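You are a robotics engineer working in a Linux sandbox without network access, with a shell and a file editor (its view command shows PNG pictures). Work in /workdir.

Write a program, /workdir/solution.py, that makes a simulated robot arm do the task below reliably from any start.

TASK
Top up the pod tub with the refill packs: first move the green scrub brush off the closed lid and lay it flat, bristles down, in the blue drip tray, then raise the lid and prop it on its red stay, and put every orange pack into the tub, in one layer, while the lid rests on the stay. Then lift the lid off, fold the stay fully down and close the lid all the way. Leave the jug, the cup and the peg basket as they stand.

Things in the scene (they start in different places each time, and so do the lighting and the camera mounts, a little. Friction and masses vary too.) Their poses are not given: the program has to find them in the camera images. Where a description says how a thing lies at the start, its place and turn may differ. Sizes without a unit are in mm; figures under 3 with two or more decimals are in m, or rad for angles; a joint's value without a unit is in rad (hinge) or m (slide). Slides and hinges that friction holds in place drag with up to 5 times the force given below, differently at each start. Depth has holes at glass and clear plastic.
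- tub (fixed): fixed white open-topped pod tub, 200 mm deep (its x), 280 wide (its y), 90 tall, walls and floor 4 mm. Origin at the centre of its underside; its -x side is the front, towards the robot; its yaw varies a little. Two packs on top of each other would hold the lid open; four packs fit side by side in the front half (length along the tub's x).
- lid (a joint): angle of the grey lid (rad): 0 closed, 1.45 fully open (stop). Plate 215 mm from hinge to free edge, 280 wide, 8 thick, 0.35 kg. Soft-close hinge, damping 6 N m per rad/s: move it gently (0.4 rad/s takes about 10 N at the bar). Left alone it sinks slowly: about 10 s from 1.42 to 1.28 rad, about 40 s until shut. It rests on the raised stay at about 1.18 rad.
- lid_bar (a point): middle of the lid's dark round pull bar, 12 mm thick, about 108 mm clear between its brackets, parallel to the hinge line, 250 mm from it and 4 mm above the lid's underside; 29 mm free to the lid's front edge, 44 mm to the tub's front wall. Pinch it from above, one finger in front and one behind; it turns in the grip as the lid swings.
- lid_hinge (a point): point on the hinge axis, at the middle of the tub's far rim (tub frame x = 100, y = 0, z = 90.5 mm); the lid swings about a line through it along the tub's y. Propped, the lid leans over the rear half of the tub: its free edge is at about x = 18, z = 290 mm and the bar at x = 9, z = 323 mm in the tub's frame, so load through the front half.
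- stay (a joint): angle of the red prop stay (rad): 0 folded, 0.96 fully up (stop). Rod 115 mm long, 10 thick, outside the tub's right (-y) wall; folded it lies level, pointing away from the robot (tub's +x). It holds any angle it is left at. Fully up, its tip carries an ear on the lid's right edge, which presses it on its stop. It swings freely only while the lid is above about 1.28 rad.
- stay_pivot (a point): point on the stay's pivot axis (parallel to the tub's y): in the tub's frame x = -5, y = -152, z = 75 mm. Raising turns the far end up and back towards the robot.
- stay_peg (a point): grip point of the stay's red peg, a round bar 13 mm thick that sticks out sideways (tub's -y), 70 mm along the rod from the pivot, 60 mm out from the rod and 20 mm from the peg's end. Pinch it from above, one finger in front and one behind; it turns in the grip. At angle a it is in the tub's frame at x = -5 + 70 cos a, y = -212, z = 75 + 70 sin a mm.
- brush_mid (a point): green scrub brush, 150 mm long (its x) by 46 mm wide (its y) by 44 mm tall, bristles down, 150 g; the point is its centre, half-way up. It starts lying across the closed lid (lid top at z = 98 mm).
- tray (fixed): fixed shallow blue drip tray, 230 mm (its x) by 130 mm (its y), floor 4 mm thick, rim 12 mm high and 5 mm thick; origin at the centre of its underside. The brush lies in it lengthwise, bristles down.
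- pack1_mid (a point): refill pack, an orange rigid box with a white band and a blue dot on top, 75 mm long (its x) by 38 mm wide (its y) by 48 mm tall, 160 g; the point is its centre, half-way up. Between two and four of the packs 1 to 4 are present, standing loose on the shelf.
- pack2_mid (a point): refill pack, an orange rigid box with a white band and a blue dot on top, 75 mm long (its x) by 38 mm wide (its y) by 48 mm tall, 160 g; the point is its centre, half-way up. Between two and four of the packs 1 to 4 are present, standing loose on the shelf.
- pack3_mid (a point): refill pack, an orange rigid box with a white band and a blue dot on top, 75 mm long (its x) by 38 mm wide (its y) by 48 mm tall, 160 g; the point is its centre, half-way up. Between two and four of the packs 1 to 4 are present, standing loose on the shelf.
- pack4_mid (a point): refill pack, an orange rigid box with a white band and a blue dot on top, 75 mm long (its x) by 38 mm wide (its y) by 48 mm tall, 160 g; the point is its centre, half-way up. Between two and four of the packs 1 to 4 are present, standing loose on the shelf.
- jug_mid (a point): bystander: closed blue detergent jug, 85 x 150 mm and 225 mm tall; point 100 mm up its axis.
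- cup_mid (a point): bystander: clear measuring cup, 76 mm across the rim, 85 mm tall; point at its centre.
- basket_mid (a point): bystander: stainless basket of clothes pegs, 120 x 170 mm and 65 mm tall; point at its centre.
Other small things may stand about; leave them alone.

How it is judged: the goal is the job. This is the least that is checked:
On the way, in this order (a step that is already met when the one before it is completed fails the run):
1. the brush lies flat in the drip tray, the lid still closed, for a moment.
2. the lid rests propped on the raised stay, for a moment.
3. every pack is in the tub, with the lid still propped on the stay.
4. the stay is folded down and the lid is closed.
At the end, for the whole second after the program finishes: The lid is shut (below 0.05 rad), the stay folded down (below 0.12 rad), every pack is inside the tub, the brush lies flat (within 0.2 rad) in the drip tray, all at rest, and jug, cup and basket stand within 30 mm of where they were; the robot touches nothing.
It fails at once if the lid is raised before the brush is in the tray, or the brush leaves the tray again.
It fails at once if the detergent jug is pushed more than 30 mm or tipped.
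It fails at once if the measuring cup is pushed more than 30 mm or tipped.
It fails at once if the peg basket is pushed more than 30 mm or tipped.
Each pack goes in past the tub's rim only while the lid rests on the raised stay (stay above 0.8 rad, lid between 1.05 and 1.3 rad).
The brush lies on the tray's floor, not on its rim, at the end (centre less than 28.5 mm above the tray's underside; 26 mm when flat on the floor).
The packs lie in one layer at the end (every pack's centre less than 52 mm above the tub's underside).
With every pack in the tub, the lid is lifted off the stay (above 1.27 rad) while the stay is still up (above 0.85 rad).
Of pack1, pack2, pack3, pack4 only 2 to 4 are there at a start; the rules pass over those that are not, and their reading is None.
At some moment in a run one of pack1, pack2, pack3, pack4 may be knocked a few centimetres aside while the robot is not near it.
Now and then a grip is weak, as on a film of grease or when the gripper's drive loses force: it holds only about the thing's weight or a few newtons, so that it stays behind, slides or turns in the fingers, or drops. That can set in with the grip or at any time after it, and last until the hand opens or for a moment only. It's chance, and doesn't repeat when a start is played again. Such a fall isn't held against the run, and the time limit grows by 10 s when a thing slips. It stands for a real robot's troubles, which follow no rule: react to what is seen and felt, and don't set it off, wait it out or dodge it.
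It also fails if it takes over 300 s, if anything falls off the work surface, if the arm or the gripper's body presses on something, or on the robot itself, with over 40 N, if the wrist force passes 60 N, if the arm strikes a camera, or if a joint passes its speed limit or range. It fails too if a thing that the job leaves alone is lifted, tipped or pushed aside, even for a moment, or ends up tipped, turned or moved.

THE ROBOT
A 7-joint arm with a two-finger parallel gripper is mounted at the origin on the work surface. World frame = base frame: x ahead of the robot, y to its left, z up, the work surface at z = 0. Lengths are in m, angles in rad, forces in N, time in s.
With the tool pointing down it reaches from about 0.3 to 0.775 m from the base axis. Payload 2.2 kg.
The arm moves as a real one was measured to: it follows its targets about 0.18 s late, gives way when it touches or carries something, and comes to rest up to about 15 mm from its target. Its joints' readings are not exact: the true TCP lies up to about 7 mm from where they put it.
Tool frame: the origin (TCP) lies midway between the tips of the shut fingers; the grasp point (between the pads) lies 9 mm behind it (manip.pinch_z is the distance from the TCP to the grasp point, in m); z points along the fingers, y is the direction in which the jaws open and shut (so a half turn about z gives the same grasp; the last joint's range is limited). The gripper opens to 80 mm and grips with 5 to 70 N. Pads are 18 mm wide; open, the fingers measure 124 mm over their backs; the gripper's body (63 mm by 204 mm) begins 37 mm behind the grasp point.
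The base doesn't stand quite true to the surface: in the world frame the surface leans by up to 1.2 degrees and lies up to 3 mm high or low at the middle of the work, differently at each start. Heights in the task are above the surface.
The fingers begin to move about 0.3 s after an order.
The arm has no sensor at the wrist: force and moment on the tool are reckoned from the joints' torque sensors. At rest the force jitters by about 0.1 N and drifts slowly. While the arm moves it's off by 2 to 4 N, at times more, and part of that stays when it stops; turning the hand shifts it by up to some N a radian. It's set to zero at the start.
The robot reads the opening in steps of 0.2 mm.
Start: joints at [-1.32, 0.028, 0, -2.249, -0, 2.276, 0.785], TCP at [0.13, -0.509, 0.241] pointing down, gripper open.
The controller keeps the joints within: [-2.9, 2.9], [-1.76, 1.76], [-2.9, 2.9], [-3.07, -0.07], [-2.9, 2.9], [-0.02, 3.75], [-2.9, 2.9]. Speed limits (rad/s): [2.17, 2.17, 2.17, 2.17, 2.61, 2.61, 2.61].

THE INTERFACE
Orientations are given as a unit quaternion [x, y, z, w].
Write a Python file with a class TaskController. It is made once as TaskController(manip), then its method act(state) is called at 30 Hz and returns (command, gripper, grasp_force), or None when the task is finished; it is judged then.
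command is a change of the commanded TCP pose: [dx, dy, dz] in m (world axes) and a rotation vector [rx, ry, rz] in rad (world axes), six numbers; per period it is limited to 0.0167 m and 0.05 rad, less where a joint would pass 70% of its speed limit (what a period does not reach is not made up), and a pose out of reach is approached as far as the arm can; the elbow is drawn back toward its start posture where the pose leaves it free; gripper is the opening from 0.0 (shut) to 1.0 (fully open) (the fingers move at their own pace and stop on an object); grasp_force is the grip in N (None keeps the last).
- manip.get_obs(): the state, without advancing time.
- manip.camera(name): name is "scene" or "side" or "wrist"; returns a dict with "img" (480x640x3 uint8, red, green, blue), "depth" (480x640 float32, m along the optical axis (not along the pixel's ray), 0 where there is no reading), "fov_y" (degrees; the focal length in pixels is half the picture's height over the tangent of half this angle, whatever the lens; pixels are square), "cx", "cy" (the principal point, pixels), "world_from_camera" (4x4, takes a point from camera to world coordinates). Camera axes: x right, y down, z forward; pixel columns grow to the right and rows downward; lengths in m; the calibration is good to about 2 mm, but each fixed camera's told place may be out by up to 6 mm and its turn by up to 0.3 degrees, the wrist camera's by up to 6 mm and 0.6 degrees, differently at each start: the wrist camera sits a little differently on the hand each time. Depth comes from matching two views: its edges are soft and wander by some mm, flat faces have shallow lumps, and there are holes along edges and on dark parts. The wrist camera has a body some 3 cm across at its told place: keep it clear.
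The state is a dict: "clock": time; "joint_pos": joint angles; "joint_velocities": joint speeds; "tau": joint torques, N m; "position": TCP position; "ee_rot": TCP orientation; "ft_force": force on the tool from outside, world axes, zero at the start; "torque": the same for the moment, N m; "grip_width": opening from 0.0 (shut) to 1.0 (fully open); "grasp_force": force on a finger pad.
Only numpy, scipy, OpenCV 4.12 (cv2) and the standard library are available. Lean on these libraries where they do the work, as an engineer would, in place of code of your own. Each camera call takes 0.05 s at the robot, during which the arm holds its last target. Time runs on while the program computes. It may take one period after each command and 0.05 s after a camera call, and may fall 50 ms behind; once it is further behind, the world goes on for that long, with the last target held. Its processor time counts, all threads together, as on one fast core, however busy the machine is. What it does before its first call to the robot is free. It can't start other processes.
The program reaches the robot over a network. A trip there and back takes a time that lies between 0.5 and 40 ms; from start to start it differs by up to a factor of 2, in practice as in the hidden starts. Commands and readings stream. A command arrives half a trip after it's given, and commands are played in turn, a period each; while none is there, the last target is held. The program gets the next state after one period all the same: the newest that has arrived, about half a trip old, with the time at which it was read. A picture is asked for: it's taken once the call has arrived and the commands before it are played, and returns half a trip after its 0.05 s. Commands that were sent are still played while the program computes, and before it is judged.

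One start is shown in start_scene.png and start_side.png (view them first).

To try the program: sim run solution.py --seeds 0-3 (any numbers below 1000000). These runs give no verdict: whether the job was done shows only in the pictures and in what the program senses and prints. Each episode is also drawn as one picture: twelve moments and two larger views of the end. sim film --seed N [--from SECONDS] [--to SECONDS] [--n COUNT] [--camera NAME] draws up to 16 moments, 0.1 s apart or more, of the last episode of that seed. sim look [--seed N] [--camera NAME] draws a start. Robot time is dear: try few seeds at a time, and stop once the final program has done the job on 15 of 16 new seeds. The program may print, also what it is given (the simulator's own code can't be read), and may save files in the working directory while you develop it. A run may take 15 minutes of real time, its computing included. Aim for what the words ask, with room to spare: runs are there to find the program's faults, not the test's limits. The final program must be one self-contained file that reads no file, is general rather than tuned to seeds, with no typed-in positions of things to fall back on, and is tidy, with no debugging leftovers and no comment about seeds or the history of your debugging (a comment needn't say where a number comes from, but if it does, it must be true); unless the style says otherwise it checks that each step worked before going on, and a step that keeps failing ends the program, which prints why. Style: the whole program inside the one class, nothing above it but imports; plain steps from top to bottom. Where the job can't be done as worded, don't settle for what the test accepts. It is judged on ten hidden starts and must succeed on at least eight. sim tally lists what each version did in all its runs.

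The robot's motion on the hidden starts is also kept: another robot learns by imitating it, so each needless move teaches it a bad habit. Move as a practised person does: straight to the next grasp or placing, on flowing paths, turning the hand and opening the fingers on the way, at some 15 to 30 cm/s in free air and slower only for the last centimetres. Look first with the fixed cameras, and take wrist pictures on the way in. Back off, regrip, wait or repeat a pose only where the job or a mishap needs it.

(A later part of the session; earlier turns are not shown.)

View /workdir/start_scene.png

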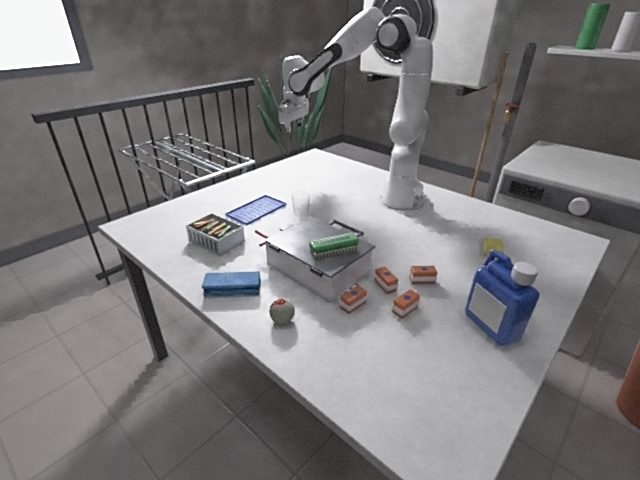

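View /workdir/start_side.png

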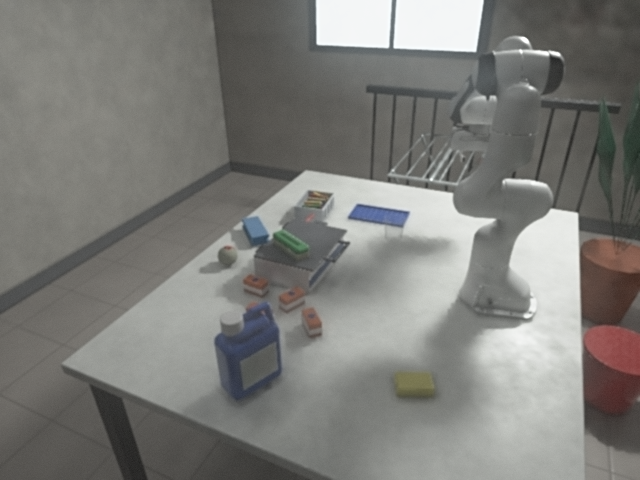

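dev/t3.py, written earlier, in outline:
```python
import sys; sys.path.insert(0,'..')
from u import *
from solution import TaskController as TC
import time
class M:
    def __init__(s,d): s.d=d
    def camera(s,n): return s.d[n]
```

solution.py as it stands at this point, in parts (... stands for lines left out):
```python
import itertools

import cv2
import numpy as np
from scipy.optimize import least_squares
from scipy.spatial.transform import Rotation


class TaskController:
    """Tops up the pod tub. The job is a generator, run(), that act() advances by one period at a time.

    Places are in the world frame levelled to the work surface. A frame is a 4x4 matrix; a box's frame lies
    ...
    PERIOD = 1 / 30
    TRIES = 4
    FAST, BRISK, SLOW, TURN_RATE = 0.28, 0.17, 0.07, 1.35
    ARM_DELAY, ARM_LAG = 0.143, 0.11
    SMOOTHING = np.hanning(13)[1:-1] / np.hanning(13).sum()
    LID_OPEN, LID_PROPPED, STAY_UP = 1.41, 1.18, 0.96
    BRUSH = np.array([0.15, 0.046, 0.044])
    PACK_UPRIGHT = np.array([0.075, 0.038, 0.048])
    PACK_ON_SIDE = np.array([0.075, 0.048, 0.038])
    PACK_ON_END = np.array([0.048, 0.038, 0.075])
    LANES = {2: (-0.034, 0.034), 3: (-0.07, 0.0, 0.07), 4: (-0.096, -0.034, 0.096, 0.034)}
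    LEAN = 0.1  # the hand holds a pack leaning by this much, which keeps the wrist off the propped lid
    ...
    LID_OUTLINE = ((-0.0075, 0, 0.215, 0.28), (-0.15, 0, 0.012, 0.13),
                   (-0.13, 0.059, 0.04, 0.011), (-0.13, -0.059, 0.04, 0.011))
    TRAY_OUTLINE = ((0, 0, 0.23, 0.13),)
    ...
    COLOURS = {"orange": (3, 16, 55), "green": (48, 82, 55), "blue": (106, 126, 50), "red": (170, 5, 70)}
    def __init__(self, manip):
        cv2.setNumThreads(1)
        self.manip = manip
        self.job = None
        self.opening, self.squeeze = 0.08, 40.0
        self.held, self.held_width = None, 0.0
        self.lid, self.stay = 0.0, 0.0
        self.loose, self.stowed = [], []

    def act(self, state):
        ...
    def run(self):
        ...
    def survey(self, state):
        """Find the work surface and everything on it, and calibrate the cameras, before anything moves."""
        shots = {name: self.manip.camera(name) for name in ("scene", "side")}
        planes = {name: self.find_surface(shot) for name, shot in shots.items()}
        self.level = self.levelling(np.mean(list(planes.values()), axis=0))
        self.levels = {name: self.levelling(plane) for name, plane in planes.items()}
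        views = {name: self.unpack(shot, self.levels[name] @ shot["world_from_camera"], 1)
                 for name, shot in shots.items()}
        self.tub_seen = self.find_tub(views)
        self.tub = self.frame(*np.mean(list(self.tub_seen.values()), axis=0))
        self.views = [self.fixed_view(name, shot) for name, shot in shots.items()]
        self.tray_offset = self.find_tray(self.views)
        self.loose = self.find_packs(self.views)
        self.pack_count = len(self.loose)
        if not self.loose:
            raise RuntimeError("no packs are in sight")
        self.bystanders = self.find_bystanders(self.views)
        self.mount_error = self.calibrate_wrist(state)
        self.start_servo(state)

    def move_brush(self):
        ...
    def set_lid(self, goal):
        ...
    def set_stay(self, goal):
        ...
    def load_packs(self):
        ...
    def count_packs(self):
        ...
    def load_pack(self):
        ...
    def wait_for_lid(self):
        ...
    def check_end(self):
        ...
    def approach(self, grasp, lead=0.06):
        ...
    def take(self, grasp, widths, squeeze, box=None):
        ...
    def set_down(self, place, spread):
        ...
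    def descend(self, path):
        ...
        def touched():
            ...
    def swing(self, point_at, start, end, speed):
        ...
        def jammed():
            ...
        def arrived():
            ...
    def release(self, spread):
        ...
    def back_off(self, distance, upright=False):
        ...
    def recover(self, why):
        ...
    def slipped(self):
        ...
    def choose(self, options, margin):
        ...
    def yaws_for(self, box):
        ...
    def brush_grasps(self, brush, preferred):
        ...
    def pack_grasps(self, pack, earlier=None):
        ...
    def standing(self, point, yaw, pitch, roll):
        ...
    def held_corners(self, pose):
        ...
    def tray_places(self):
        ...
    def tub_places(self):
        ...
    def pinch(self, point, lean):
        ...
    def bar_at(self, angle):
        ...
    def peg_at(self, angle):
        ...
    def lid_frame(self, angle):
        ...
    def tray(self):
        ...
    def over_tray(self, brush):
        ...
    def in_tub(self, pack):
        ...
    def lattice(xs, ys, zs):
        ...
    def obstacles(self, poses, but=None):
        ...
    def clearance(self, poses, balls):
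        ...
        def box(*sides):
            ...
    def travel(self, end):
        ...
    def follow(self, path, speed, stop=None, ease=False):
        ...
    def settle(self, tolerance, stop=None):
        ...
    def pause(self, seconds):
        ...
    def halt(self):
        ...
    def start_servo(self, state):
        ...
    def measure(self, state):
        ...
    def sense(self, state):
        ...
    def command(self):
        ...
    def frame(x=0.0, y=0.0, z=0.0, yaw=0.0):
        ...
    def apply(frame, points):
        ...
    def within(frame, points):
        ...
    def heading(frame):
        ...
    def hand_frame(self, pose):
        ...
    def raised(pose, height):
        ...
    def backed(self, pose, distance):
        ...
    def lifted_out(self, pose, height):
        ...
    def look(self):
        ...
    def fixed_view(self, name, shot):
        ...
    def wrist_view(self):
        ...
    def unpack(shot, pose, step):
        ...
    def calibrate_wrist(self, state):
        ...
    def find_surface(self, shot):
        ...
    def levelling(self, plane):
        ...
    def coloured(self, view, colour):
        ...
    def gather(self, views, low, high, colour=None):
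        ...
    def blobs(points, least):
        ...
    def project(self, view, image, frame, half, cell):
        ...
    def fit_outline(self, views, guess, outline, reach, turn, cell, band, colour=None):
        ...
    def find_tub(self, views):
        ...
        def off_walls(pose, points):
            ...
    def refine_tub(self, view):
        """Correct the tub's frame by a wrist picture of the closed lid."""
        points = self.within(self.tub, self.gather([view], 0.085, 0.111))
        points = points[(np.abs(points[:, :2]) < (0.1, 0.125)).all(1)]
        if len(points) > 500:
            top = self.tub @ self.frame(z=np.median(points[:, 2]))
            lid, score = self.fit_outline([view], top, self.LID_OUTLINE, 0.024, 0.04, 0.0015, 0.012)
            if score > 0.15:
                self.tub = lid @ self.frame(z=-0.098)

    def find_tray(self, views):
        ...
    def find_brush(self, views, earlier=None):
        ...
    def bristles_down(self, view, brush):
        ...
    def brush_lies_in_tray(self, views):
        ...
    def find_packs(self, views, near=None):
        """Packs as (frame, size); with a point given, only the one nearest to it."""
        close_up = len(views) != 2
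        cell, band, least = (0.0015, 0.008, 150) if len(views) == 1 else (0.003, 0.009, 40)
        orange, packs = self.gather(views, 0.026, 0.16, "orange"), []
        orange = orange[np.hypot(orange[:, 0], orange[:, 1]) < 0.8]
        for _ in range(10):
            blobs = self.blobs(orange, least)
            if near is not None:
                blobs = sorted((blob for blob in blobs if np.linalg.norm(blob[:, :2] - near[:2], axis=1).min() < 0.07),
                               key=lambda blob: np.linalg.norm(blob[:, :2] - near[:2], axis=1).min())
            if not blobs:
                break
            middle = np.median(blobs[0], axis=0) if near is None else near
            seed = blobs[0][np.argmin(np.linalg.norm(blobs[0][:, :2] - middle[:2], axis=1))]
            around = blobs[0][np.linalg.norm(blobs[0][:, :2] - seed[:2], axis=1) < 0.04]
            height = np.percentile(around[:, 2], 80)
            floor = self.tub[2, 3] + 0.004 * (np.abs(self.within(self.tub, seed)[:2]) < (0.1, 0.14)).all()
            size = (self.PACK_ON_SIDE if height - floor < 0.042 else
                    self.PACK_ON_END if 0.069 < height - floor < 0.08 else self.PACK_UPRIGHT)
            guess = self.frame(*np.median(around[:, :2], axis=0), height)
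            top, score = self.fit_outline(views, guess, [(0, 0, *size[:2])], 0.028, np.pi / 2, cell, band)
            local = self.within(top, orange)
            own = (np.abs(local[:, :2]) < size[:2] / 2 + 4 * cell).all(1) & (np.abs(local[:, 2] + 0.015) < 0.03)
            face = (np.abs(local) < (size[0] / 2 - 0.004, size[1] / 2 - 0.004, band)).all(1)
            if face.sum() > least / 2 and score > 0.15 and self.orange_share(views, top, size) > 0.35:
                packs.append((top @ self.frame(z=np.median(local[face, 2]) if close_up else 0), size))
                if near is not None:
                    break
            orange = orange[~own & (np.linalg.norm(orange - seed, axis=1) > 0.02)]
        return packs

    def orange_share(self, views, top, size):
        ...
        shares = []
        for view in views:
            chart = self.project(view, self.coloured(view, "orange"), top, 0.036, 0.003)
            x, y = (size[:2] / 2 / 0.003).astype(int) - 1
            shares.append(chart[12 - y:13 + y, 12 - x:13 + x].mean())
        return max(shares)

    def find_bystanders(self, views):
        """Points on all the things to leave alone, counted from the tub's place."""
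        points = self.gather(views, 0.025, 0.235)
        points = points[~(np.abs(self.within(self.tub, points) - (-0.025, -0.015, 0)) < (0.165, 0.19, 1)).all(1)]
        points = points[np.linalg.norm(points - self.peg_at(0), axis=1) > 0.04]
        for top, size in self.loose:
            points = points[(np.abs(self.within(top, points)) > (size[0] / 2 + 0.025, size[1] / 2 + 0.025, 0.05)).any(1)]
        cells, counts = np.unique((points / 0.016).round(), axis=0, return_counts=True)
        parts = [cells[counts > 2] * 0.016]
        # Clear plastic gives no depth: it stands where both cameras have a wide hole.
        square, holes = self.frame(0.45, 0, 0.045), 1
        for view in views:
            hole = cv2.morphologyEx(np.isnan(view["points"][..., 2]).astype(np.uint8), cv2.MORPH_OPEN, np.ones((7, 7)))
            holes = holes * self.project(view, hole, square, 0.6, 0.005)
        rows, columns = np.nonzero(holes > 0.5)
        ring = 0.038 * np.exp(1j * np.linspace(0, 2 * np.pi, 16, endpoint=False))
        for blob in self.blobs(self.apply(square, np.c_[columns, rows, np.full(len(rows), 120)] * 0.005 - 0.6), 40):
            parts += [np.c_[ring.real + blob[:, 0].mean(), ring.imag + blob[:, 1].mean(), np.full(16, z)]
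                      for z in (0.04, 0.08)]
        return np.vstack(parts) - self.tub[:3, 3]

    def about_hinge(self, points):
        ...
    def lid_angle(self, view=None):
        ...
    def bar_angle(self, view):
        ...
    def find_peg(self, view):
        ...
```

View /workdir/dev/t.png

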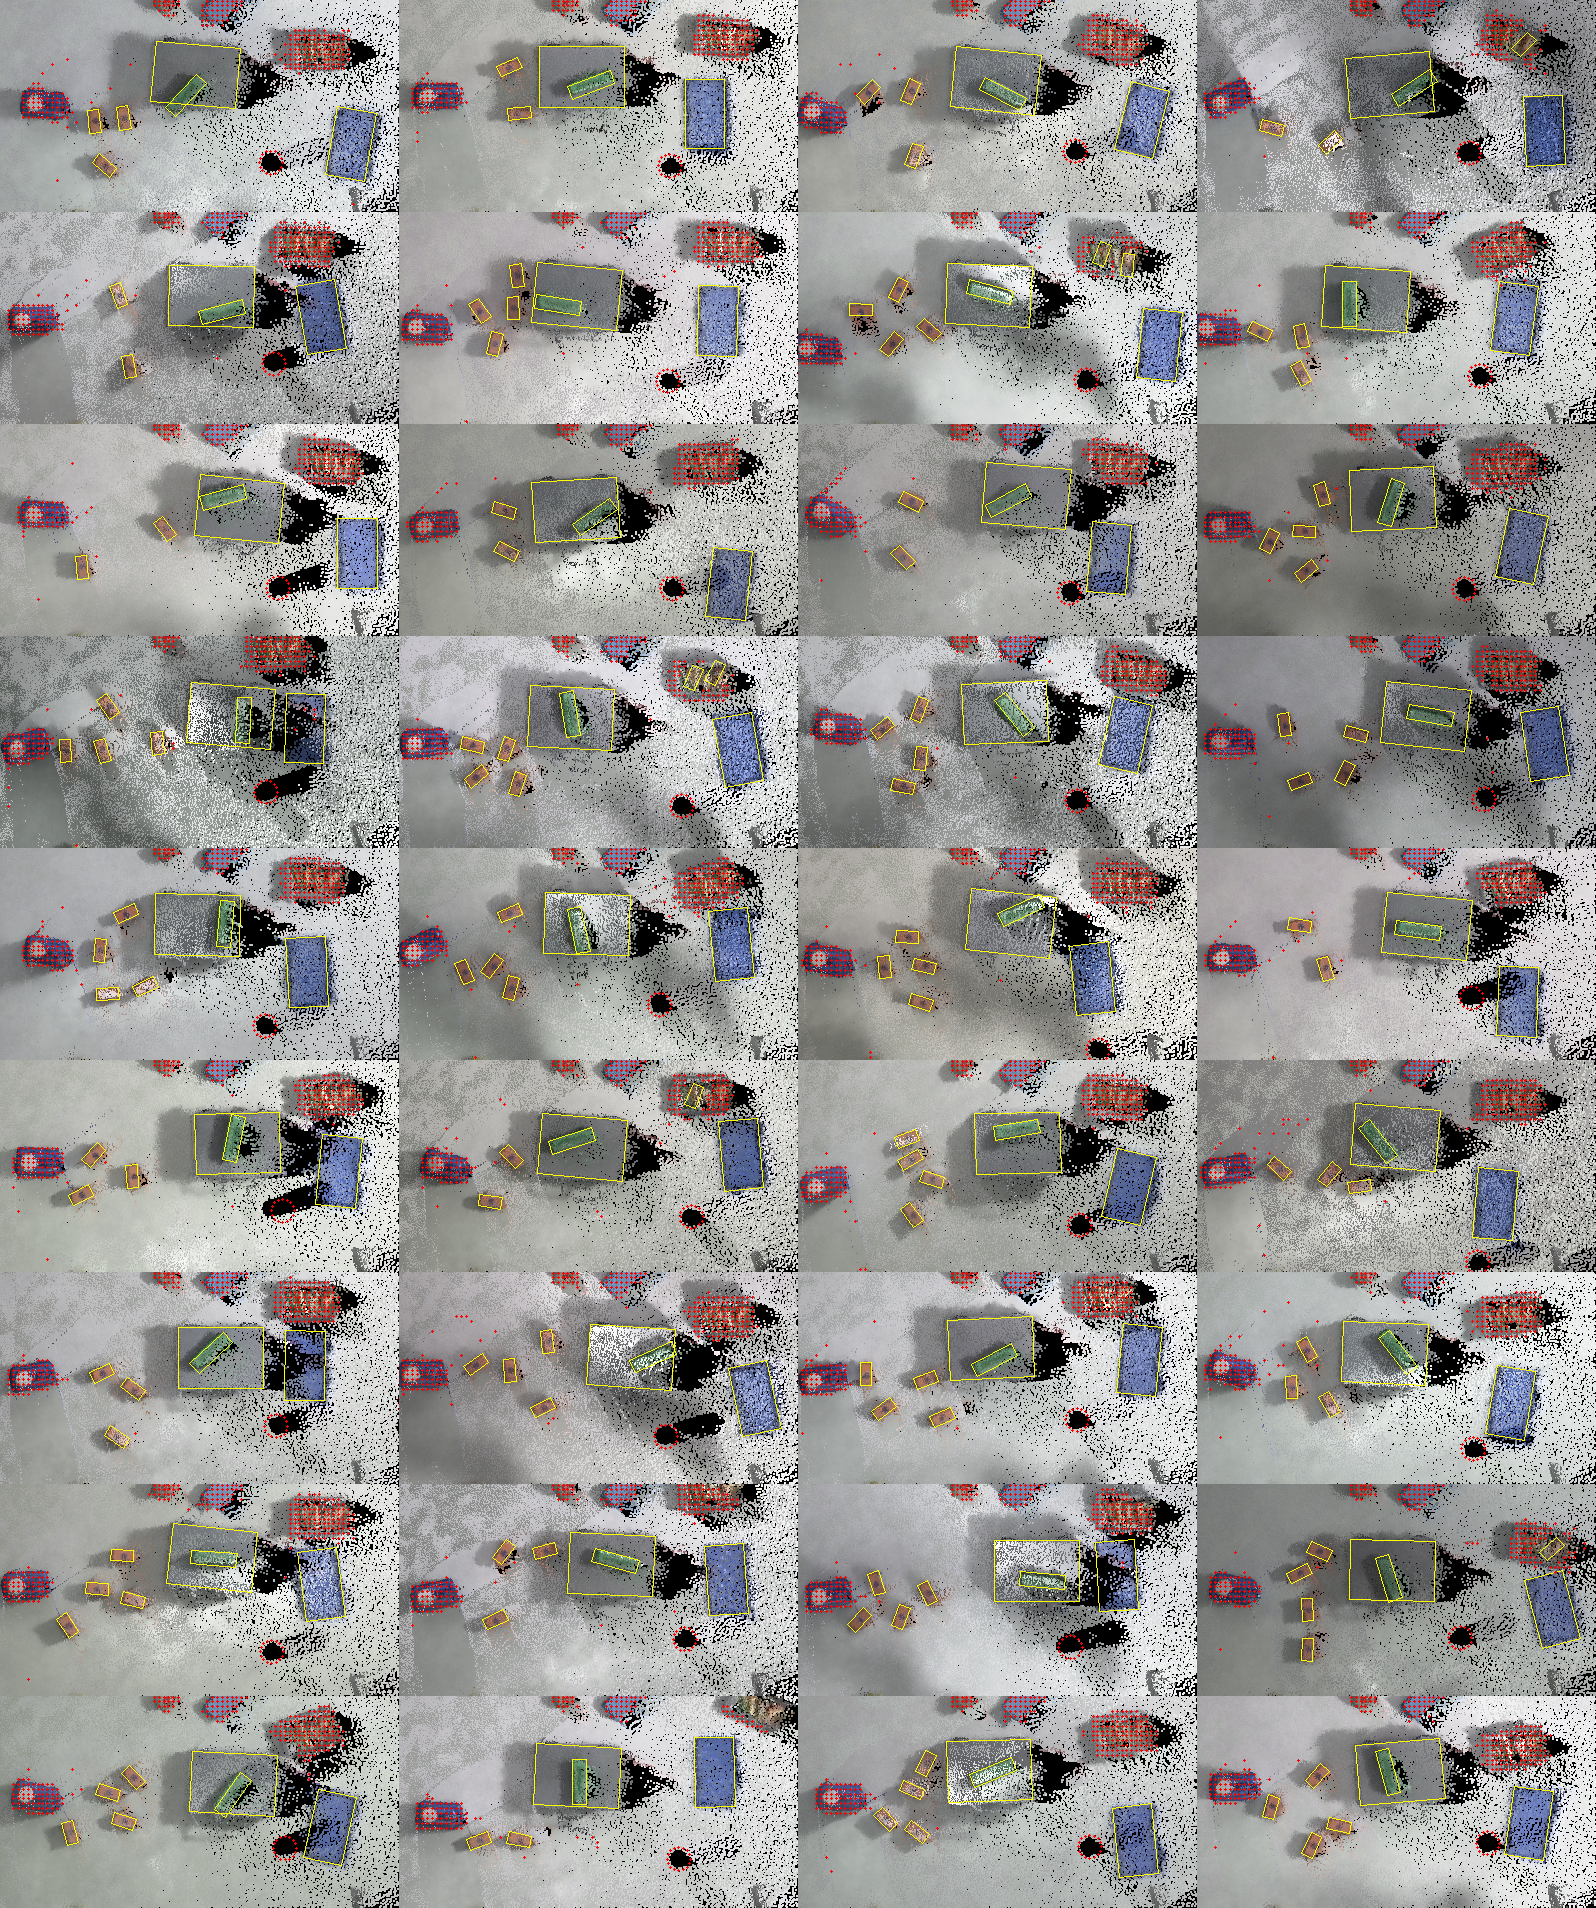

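```bash
cd /workdir/dev; cat > t4.py <<'E'
from t3 import *
o=TC.fit_outline
rec=[]
def f(s,views,guess,outline,*a):
    top,sc=o(s,views,guess,outline,*a)
    if outline[0][2]<.08:
        q=s.within(top,s.gather(views,top[2,3]-.02,top[2,3]+.012))
        g=(abs(q[:,:2])-np.array(outline[0][2:])/2).max(1)
        r=q[(g>.01)&(g<.035)]
        rec.append((top[1,3]>0,sc,len(np.unique((r[:,:2]/.008).round(),axis=0)),s.orange_share(views,top,np.array(outline[0][2:])),top[2,3]))
    return top,sc
TC.fit_outline=f
for k in range(36): mk(k)
r=np.array(rec,float)
for v in(1,0): print(v,(r[:,0]==v).sum());print(np.percentile(r[r[:,0]==v,1:],[0,2,10,50,90,98,100],axis=0))
E
OMP_NUM_THREADS=1 python3 t4.py
```

```text
1 118
[[ 0.385  5.     0.6    0.043]
 [ 0.466  7.68   0.715  0.045]
 [ 0.514 14.     0.765  0.046]
 [ 0.637 23.     0.835  0.047]
 [ 0.707 34.     0.894  0.049]
 [ 0.732 44.98   0.935  0.05 ]
 [ 0.774 54.     0.944  0.051]]
0 16
[[  0.217  97.      0.053   0.055]
 [  0.226  99.4     0.063   0.055]
 [  0.257 105.5     0.114   0.055]
 [  0.325 137.      0.42    0.059]
 [  0.36  166.      0.811   0.06 ]
 [  0.392 169.1     0.832   0.062]
 [  0.404 170.      0.839   0.063]]
```

```bash
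cd /workdir; python3 - <<'E'
s=open('solution.py').read()
def r(a,b):
    global s
    assert s.count(a)==1,a
    s=s.replace(a,b)
r("from scipy.spatial.transform","from scipy.spatial import KDTree\nfrom scipy.spatial.transform")
r("        self.loose, self.stowed = [], []\n","        self.loose, self.stowed, self.bystanders = [], [], np.zeros((0, 3))\n")
r("        self.loose = self.find_packs(self.views)\n","        self.loose = [pack for pack in self.find_packs(self.views) if self.stands_free(self.views, pack)]\n")
r("""            if face.sum() > least / 2 and score > 0.15 and self.orange_share(views, top, size) > 0.35:
""","""            bystander = (np.linalg.norm(self.bystanders + self.tub[:3, 3] - top[:3, 3], axis=1) < 0.02).any()
            if face.sum() > least / 2 and score > 0.15 and not bystander and self.orange_share(views, top, size) > 0.35:
""")
r("""    def find_bystanders(""","""    def stands_free(self, views, pack):
        \"\"\"Tells a pack from orange pegs in the basket, which have more things at their height all round.\"\"\"
        top, size = pack
        points = self.within(top, self.gather(views, top[2, 3] - 0.02, top[2, 3] + 0.012))[:, :2]
        beyond = (np.abs(points) - size[:2] / 2).max(1)
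        return len(np.unique((points[(beyond > 0.01) & (beyond < 0.035)] / 0.008).round(), axis=0)) < 78

    def find_bystanders(""")
r("""        parts = [cells[counts > 2] * 0.016]
""","""        cells = cells[counts > 1]
        parts = [cells[KDTree(cells).query_ball_point(cells, 1.5, return_length=True) > 5] * 0.016]
""")
r("0.024, 0.04, 0.0015","0.024, 0.05, 0.0015")
open('solution.py','w').write(s)
E
cd dev; cat > t5.py <<'E'
from t3 import *
def run(g):
    n=0
    try:
        while True: next(g); n+=1
    except StopIteration as e: return e.value
def follow(s,path,speed,stop=None,ease=False):
    P=np.vstack([s.goal,path])
    if ease:
        c=s.clearance(P,s.obstacles(P)); L=np.linalg.norm(np.diff(P[:,:3],axis=0),axis=1)
        T=np.maximum(L/speed,np.linalg.norm(np.diff(P[:,3:],axis=0),axis=1)/1.35).sum()
        s.info='c%d/%d/%d L%.2f/%.2f T%.1f'%(c[0]*1e3,c.min()*1e3,c[-1]*1e3,L.sum(),np.linalg.norm(P[-1,:3]-P[0,:3]),T)
    s.goal=np.array(path[-1]); return True
    yield
TC.follow=follow
def tr(p,name,e):
    t=time.time(); run(p.travel(e)); print('   >',name,p.info,'%.0fms'%((time.time()-t)*1e3),end='')
def ch(p,name,opts,m,but=None):
    t=time.time(); o=opts(); g=run(p.choose(o,m)); box=next(x[2] for x in o if x[1] is g)
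    print('\n  ',name,np.round(p.within(p.tub,g[:3])*1e3),g[3:].round(2),'room %.1f'%(1e3*p.clearance(g[None],p.obstacles(g[None],box))[0]),'%.0fms'%((time.time()-t)*1e3),end=''); return g,box
def hold(p,g,box):
    ih=np.linalg.inv(p.hand_frame(g*(1,1,1,1,1,0)))@box[0]; ih[:3,:3]=cv2.Rodrigues(np.array([0,-g[4],0]))[0]; ih[1,3]=0
    p.held=(ih,box[1]); p.held_width=box[1][1]; p.goal=g
for k in map(int,sys.argv[1:]):
  try:
    p=mk(k); print('\n==',k,p.pack_count,end='')
    br=p.find_brush(p.views); yaw=min(p.yaws_for(br),key=lambda y:abs(y-p.goal[3])+abs(y-p.heading(p.tray()))); p.opening=.072
    g,b=ch(p,'brush',lambda:p.brush_grasps(br,yaw),.008); tr(p,'',p.backed(g,.1)); hold(p,g,b)
    pl,_=ch(p,'tray',p.tray_places,.015); p.goal=p.backed(g,.035); tr(p,'',p.raised(pl,.075)); p.held=None;p.held_width=0;p.goal=p.raised(pl,.11)
    def stay(a,b):
        print('\n',end='');p.opening=.03; tr(p,'bar',p.backed(p.pinch(p.bar_at(p.lid),0),.1 if p.lid<.5 else .07)); p.lid=1.41; p.goal=p.backed(p.pinch(p.bar_at(1.41),0),.035)
        tr(p,'peg',p.backed(p.pinch(p.peg_at(a),.2),.1)); p.stay=b; p.goal=p.backed(p.pinch(p.peg_at(b),.2),.09)
    stay(0,.96); p.lid=1.18
    while p.loose:
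        p.opening=.06
        g,b=ch(p,'pack',lambda:[(c+np.linalg.norm(k[0][:2,3]-p.tub[:2,3]),po,k) for k in p.loose for c,po,_ in p.pack_grasps(k)],.012)
        tr(p,'',p.backed(g,.1)); p.loose=[o for o in p.loose if o is not b]; hold(p,g,b)
        pl,_=ch(p,'   place',p.tub_places,.003); p.goal=p.backed(g,.06); cn=p.held_corners(pl)
        print(' gap %.0f'%(cn[:,2].min()*1e3-3.5),end='')
        tr(p,'',p.lifted_out(pl,.125-cn[:,2].min())); p.stowed.append((p.frame(*cn[4:,:2].mean(0),.052,p.heading(p.tub)),b[1])); p.held=None;p.held_width=0;p.goal=p.lifted_out(pl,.105)
    stay(.96,0); p.lid=1.35; tr(p,'bar',p.backed(p.pinch(p.bar_at(p.lid),0),.07))
  except RuntimeError as e: print('FAIL',e)
E
OMP_NUM_THREADS=1 python3 t5.py 0 3 5 6 12 13 23 26 30 34
```

```text

== 0 3
   brush [-70.  25. 119.] [-0.76  0.    0.  ] room 19.6 4ms   >  c1000/1000/1000 L0.72/0.72 T2.6 10ms
   tray [-183. -529.   27.] [-0.17  0.    0.  ] room 117.0 9ms   >  c30/24/134 L0.57/0.57 T2.0 26ms
   > bar c153/75/86 L0.53/0.53 T1.9 14ms   > peg c25/18/18 L0.36/0.29 T1.3 29ms
   pack [-173.  222.   34.] [3.31 0.1  0.  ] room 22.5 18ms   >  c39/30/80 L0.61/0.48 T3.7 69ms
      place [-58. -70.  57.] [ 3.06  0.1  -0.  ] room 10.6 64ms gap 20   >  c59/30/30 L0.35/0.32 T1.3 39ms
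   pack [-322.  275.   33.] [3.99 0.1  0.  ] room 63.4 14ms   >  c30/30/180 L0.43/0.43 T1.5 16ms
      place [-46.   0.  38.] [3.06 0.1  0.  ] room 9.8 62ms gap 0   >  c75/17/17 L0.40/0.39 T1.4 36ms
   pack [-193.  318.   30.] [ 3.26  0.1  -0.27] room 13.0 21ms   >  c19/19/36 L0.33/0.33 T1.2 13ms
      place [-58.  70.  54.] [3.06 0.1  0.  ] room 7.4 66ms gap 20   >  c26/23/30 L0.28/0.28 T1.0 23ms
   > bar c30/22/58 L0.35/0.24 T3.5 44ms   > peg c25/24/39 L0.31/0.26 T1.1 24ms   > bar c18/18/58 L0.37/0.32 T1.3 24ms
== 3 2
   brush [-17. -79. 118.] [-0.99  0.    0.  ] room 18.9 3ms   >  c1000/1000/1000 L0.66/0.66 T2.4 8ms
   tray [-191. -496.   27.] [0.04 0.   0.  ] room 105.2 9ms   >  c29/25/123 L0.46/0.45 T1.6 29ms
   > bar c144/72/86 L0.50/0.50 T1.8 15ms   > peg c25/18/18 L0.36/0.29 T1.3 30ms
   pack [-173.  211.   31.] [2.34 0.1  0.  ] room 62.9 9ms   >  c39/25/112 L0.60/0.48 T2.8 58ms
      place [-46. -31.  39.] [3.22 0.1  0.1 ] room 9.3 61ms gap 0   >  c70/17/17 L0.30/0.29 T1.1 62ms
   pack [-116.  390.   30.] [ 1.29  0.1  -0.14] room 13.9 9ms   >  c19/19/28 L0.44/0.44 T1.6 18ms
      place [-34.  31.  44.] [ 3.22  0.1  -0.1 ] room 6.8 62ms gap 6   >  c18/5/5 L0.39/0.38 T1.4 28ms
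   > bar c6/6/58 L0.39/0.24 T3.5 56ms   > peg c25/24/39 L0.31/0.26 T1.1 23ms   > bar c18/18/58 L0.37/0.32 T1.3 23ms
== 5 4
   brush [-35.  61. 120.] [1.42 0.   0.  ] room 20.8 4ms   >  c1000/1000/1000 L0.80/0.80 T2.9 10ms
   tray [ -36. -470.   27.] [-0.02  0.    0.  ] room 92.7 10ms   >  c31/27/98 L0.54/0.53 T1.9 47ms
   > bar c166/70/86 L0.49/0.49 T1.7 16ms   > peg c25/18/18 L0.36/0.29 T1.3 31ms
   pack [-182.  256.   32.] [2.89 0.1  0.  ] room 29.1 22ms   >  c39/32/40 L0.65/0.52 T3.4 77ms
      place [-46. -89.  41.] [3.04 0.1  0.21] room 5.1 62ms gap 0   >  c29/17/17 L0.39/0.38 T1.4 29ms
   pack [-88. 307.  34.] [ 3.73  0.1  -0.14] room 13.9 54ms   >  c19/19/35 L0.38/0.38 T1.4 23ms
      place [-58. -34.  56.] [ 3.04  0.1  -0.  ] room 9.1 65ms gap 20   >  c24/24/29 L0.35/0.34 T1.3 61ms
   pack [-60. 206.  29.] [ 3.16 -0.05  0.4 ] room 15.8 98ms   >  c29/25/41 L0.28/0.28 T1.0 17ms
      place [-50.  90.  41.] [ 3.04  0.1  -0.21] room 5.0 62ms gap 0   >  c30/21/21 L0.18/0.16 T0.6 44ms
   pack [ 37. 202.  28.] [3.27 0.1  0.4 ] room 7.5 133ms   >  c23/23/26 L0.19/0.17 T0.7 49ms
      place [-58.  34.  53.] [3.04 0.1  0.  ] room 6.1 65ms gap 20   >  c15/15/30 L0.28/0.22 T1.0 106ms
   > bar c29/22/58 L0.34/0.24 T3.5 43ms   > peg c25/24/39 L0.31/0.26 T1.1 23ms   > bar c18/18/58 L0.37/0.32 T1.3 23ms
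== 6 4
   brush [ 10.  -4. 118.] [1.32 0.   0.  ] room 18.4 4ms   >  c1000/1000/1000 L0.73/0.73 T2.6 11ms
   tray [-142. -569.   27.] [-0.1  0.   0. ] room 118.8 9ms   >  c29/23/135 L0.59/0.59 T2.1 32ms
   > bar c155/74/86 L0.57/0.57 T2.0 14ms   > peg c25/18/18 L0.36/0.29 T1.3 29ms
   pack [  5. 299.  32.] [2.67 0.1  0.  ] room 31.9 18ms   >  c39/31/82 L0.70/0.52 T4.1 270ms
      place [-46. -89.  41.] [3.1  0.1  0.21] room 5.1 62ms gap 0   >  c52/17/17 L0.42/0.40 T1.5 89ms
   pack [-175.  315.   33.] [2.42 0.1  0.  ] room 35.6 14ms   >  c19/19/63 L0.43/0.43 T1.5 20ms
      place [-46. -31.  39.] [3.1 0.1 0.1] room 9.3 61ms gap 0   >  c59/17/17 L0.39/0.38 T1.4 49ms
   pack [-64. 408.  33.] [1.56 0.1  0.  ] room 19.3 25ms   >  c19/19/34 L0.45/0.45 T1.6 24ms
      place [-34.  89.  41.] [ 3.1   0.1  -0.21] room 4.9 62ms gap 0   >  c25/5/5 L0.33/0.33 T1.2 21ms
   pack [-122.  192.   30.] [ 0.83  0.1  -0.4 ] room 14.1 58ms   >  c7/7/75 L0.18/0.18 T1.7 17ms
      place [-46.  31.  40.] [ 3.1  0.1 -0.1] room 5.3 62ms gap 6   >  c45/17/17 L0.26/0.21 T1.7 44ms
   > bar c18/18/58 L0.37/0.25 T3.5 56ms   > peg c25/24/39 L0.31/0.26 T1.1 23ms   > bar c18/18/58 L0.37/0.32 T1.3 24ms
== 12 4
   brush [-11. -42. 116.] [-0.04  0.    0.  ] room 16.9 4ms   >  c1000/1000/1000 L0.60/0.60 T2.1 13ms
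   tray [ -36. -271.   33.] [-0.02  0.    0.27] room 23.1 32ms   >  c27/23/27 L0.24/0.23 T0.9 24ms
   > bar c96/62/86 L0.30/0.30 T1.2 17ms   > peg c25/18/18 L0.36/0.29 T1.3 31ms
   pack [-151.  412.   35.] [3.45 0.1  0.  ] room 33.1 24ms   >  c39/28/72 L0.77/0.65 T3.8 72ms
      place [-46. -89.  41.] [3.06 0.1  0.21] room 5.1 62ms gap 0   >  c67/17/17 L0.52/0.52 T1.8 34ms
   pack [ -4. 407.  34.] [3.76 0.1  0.  ] room 68.1 19ms   >  c19/19/101 L0.50/0.49 T1.8 39ms
      place [-46. -31.  39.] [3.06 0.1  0.1 ] room 9.3 61ms gap 0   >  c98/17/17 L0.45/0.44 T1.6 64ms
   pack [-110.  233.   31.] [3.24 0.1  0.27] room 15.4 19ms   >  c19/19/93 L0.30/0.30 T1.1 12ms
      place [-46.  90.  44.] [ 3.06  0.1  -0.21] room 7.7 66ms gap 6   >  c74/17/17 L0.19/0.19 T0.7 31ms
   pack [-173.  533.   29.] [ 3.19  0.4  -0.4 ] room 2.4 129ms   >  c18/18/49 L0.43/0.43 T1.5 13ms
      place [-49.  31.  48.] [ 3.06  0.1  -0.1 ] room 8.5 60ms gap 0   >  c28/20/20 L0.51/0.50 T1.8 35ms
   > bar c21/21/58 L0.37/0.24 T3.5 57ms   > peg c25/24/39 L0.31/0.26 T1.1 23ms   > bar c18/18/58 L0.37/0.32 T1.3 24ms
== 13 4
   brush [ 12.   3. 119.] [0.15 0.   0.  ] room 19.4 4ms   >  c1000/1000/1000 L0.80/0.80 T2.8 11ms
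   tray [ -77. -557.   27.] [0.18 0.   0.  ] room 85.6 9ms   >  c30/24/90 L0.57/0.57 T2.0 21ms
   > bar c154/72/86 L0.56/0.56 T2.0 15ms   > peg c25/18/18 L0.36/0.29 T1.3 32ms
   pack [-227.  165.   36.] [2.8 0.1 0. ] room 34.1 19ms   >  c39/28/139 L0.58/0.46 T3.3 59ms
      place [-46. -89.  41.] [3.09 0.1  0.21] room 5.1 64ms gap 0   >  c45/17/17 L0.34/0.32 T1.2 29ms
   pack [-125.  210.   35.] [2.8 0.1 0. ] room 18.3 14ms   >  c19/19/67 L0.32/0.32 T1.1 12ms
      place [-58. -34.  57.] [ 3.09  0.1  -0.  ] room 10.8 65ms gap 20   >  c39/29/29 L0.30/0.26 T1.1 46ms
   pack [-208.  302.   32.] [ 2.3   0.1  -0.14] room 18.4 12ms   >  c29/29/32 L0.37/0.37 T1.3 17ms
      place [-46.  89.  39.] [ 3.09  0.1  -0.21] room 3.4 62ms gap 0   >  c28/17/17 L0.28/0.28 T1.0 36ms
   pack [-108.  308.   32.] [ 1.33 -0.2   0.14] room 15.8 47ms   >  c19/19/48 L0.20/0.20 T1.3 18ms
      place [-9. 31. 57.] [ 3.09  0.3  -0.1 ] room 10.6 68ms gap -0   >  c21/21/36 L0.29/0.29 T1.4 27ms
   > bar c33/22/58 L0.36/0.23 T3.5 56ms   > peg c25/24/39 L0.31/0.26 T1.1 24ms   > bar c18/18/58 L0.37/0.32 T1.3 24ms
== 23 3
   brush [-20.  55. 120.] [0.67 0.   0.  ] room 20.0 3ms   >  c1000/1000/1000 L0.76/0.76 T2.7 11ms
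   tray [-192. -347.   27.] [-0.09  0.    0.  ] room 74.4 9ms   >  c31/25/74 L0.45/0.44 T1.6 44ms
   > bar c144/70/86 L0.35/0.35 T1.3 14ms   > peg c25/18/18 L0.36/0.29 T1.3 30ms
   pack [-139.  206.   34.] [2.43 0.1  0.  ] room 17.3 16ms   >  c39/28/84 L0.60/0.46 T3.0 67ms
      place [-46. -63.  41.] [3.06 0.1  0.21] room 10.5 61ms gap 0   >  c41/17/17 L0.34/0.30 T1.2 83ms
   pack [-134.  373.   34.] [3.97 0.1  0.  ] room 18.4 13ms   >  c18/18/25 L0.44/0.44 T1.6 17ms
      place [-46.   0.  38.] [3.06 0.1  0.  ] room 9.8 60ms gap 0   >  c20/17/17 L0.39/0.39 T1.4 34ms
   pack [-171.  104.   27.] [ 1.71  0.1  -0.4 ] room 17.2 24ms   >  c19/19/84 L0.20/0.20 T1.0 18ms
      place [-46.  70.  53.] [3.06 0.1  0.  ] room 5.6 65ms gap 20   >  c57/18/18 L0.19/0.17 T1.0 38ms
   > bar c18/18/58 L0.37/0.24 T3.5 57ms   > peg c25/24/39 L0.31/0.26 T1.1 23ms   > bar c18/18/58 L0.37/0.32 T1.3 24ms
== 26 4
   brush [-39. -10. 123.] [-1.08  0.    0.  ] room 23.6 4ms   >  c1000/1000/1000 L0.71/0.71 T2.5 8ms
   tray [ -61. -488.   27.] [-0.09  0.    0.  ] room 56.8 10ms   >  c34/26/63 L0.48/0.48 T1.7 28ms
   > bar c184/70/86 L0.50/0.50 T1.8 16ms   > peg c25/18/18 L0.36/0.29 T1.3 30ms
   pack [-94. 219.  32.] [1.95 0.1  0.  ] room 31.4 19ms   >  c39/27/85 L0.64/0.46 T2.6 80ms
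      place [-46. -89.  41.] [3.19 0.1  0.21] room 5.1 62ms gap 0   >  c43/17/17 L0.37/0.33 T1.4 99ms
   pack [-220.  170.   33.] [1.96 0.1  0.  ] room 43.1 16ms   >  c19/19/101 L0.32/0.32 T1.2 16ms
      place [-46. -31.  39.] [3.19 0.1  0.1 ] room 9.3 61ms gap 0   >  c71/17/17 L0.29/0.28 T1.0 32ms
   pack [-184.  361.   35.] [2.22 0.1  0.  ] room 23.1 14ms   >  c19/19/29 L0.42/0.42 T1.5 17ms
      place [-46.  89.  41.] [ 3.19  0.1  -0.21] room 5.1 63ms gap 0   >  c24/17/17 L0.32/0.32 T1.1 36msFAIL there is no room for the hand

== 30 4
   brush [-32. -18. 118.] [-1.65  0.    0.  ] room 18.9 4ms   >  c1000/1000/1000 L0.57/0.57 T2.0 9ms
   tray [ -30. -281.   27.] [0.06 0.   0.  ] room 15.6 12ms   >  c29/26/28 L0.28/0.27 T1.3 32ms
   > bar c86/57/86 L0.31/0.31 T1.2 16ms   > peg c25/18/18 L0.36/0.29 T1.3 29ms
   pack [-72. 361.  33.] [3.6 0.1 0. ] room 19.7 19ms   >  c39/27/137 L0.74/0.58 T3.8 81ms
      place [-46. -89.  41.] [3.14 0.1  0.21] room 5.1 63ms gap 0   >  c54/17/17 L0.47/0.45 T1.7 50ms
   pack [-150.  449.   35.] [2.79 0.1  0.  ] room 33.0 15ms   >  c19/19/57 L0.55/0.55 T2.0 20ms
      place [-46. -31.  39.] [3.14 0.1  0.1 ] room 9.3 61ms gap 0   >  c46/17/17 L0.50/0.50 T1.8 21ms
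   pack [-50. 526.  29.] [ 3.46  0.25 -0.4 ] room 4.4 267ms   >  c19/19/49 L0.51/0.51 T1.8 23ms
      place [-53.  89.  43.] [ 3.14  0.1  -0.21] room 6.3 66ms gap 0   >  c27/24/24 L0.42/0.42 T1.5 16ms
   pack [-170.  594.   26.] [ 2.39  0.4  -0.4 ] room -3.6 135ms   >  c26/26/59 L0.53/0.53 T1.9 19ms
      place [-49.  31.  48.] [ 3.14  0.1  -0.1 ] room 8.5 62ms gap 0   >  c26/20/20 L0.59/0.59 T2.1 46ms
   > bar c21/21/58 L0.37/0.24 T3.5 59ms   > peg c25/24/39 L0.31/0.26 T1.1 25ms   > bar c18/18/58 L0.37/0.32 T1.3 26ms
== 34 4
   brush [ -7. -12. 122.] [-1.2  0.   0. ] room 22.6 4ms   >  c1000/1000/1000 L0.74/0.74 T2.6 8ms
   tray [-244. -490.   27.] [0.11 0.   0.  ] room 17.6 10ms   >  c33/26/63 L0.55/0.54 T2.0 52ms
   > bar c97/58/86 L0.50/0.50 T1.8 15ms   > peg c25/18/18 L0.36/0.29 T1.3 30ms
   pack [-196.  247.   34.] [0.91 0.1  0.  ] room 36.3 24ms   >  c39/25/82 L0.58/0.52 T2.2 124ms
      place [-46. -89.  41.] [3.17 0.1  0.21] room 5.1 74ms gap 0   >  c26/17/17 L0.39/0.38 T1.7 33ms
   pack [-150.  347.   33.] [3.9 0.1 0. ] room 34.3 19ms   >  c19/19/57 L0.44/0.44 T1.6 23ms
      place [-46. -31.  39.] [3.17 0.1  0.1 ] room 9.3 61ms gap 0   >  c39/17/17 L0.41/0.39 T1.5 61ms
   pack [ 31. 209.  33.] [2.69 0.1  0.27] room 12.1 19ms   >  c19/19/27 L0.33/0.28 T1.2 81ms
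      place [-46.  90.  44.] [ 3.17  0.1  -0.21] room 7.7 67ms gap 6   >  c27/17/17 L0.20/0.17 T0.7 65ms
   pack [-55. 257.  33.] [1.17 0.1  0.  ] room 50.7 5ms   >  c18/18/64 L0.18/0.18 T1.5 18ms
      place [-46.  31.  39.] [ 3.17  0.1  -0.1 ] room 4.1 62ms gap 0   >  c64/17/17 L0.28/0.24 T1.5 53ms
   > bar c19/19/58 L0.37/0.25 T3.5 55ms   > peg c25/24/39 L0.31/0.26 T1.1 23ms   > bar c18/18/58 L0.37/0.32 T1.3 24ms
```

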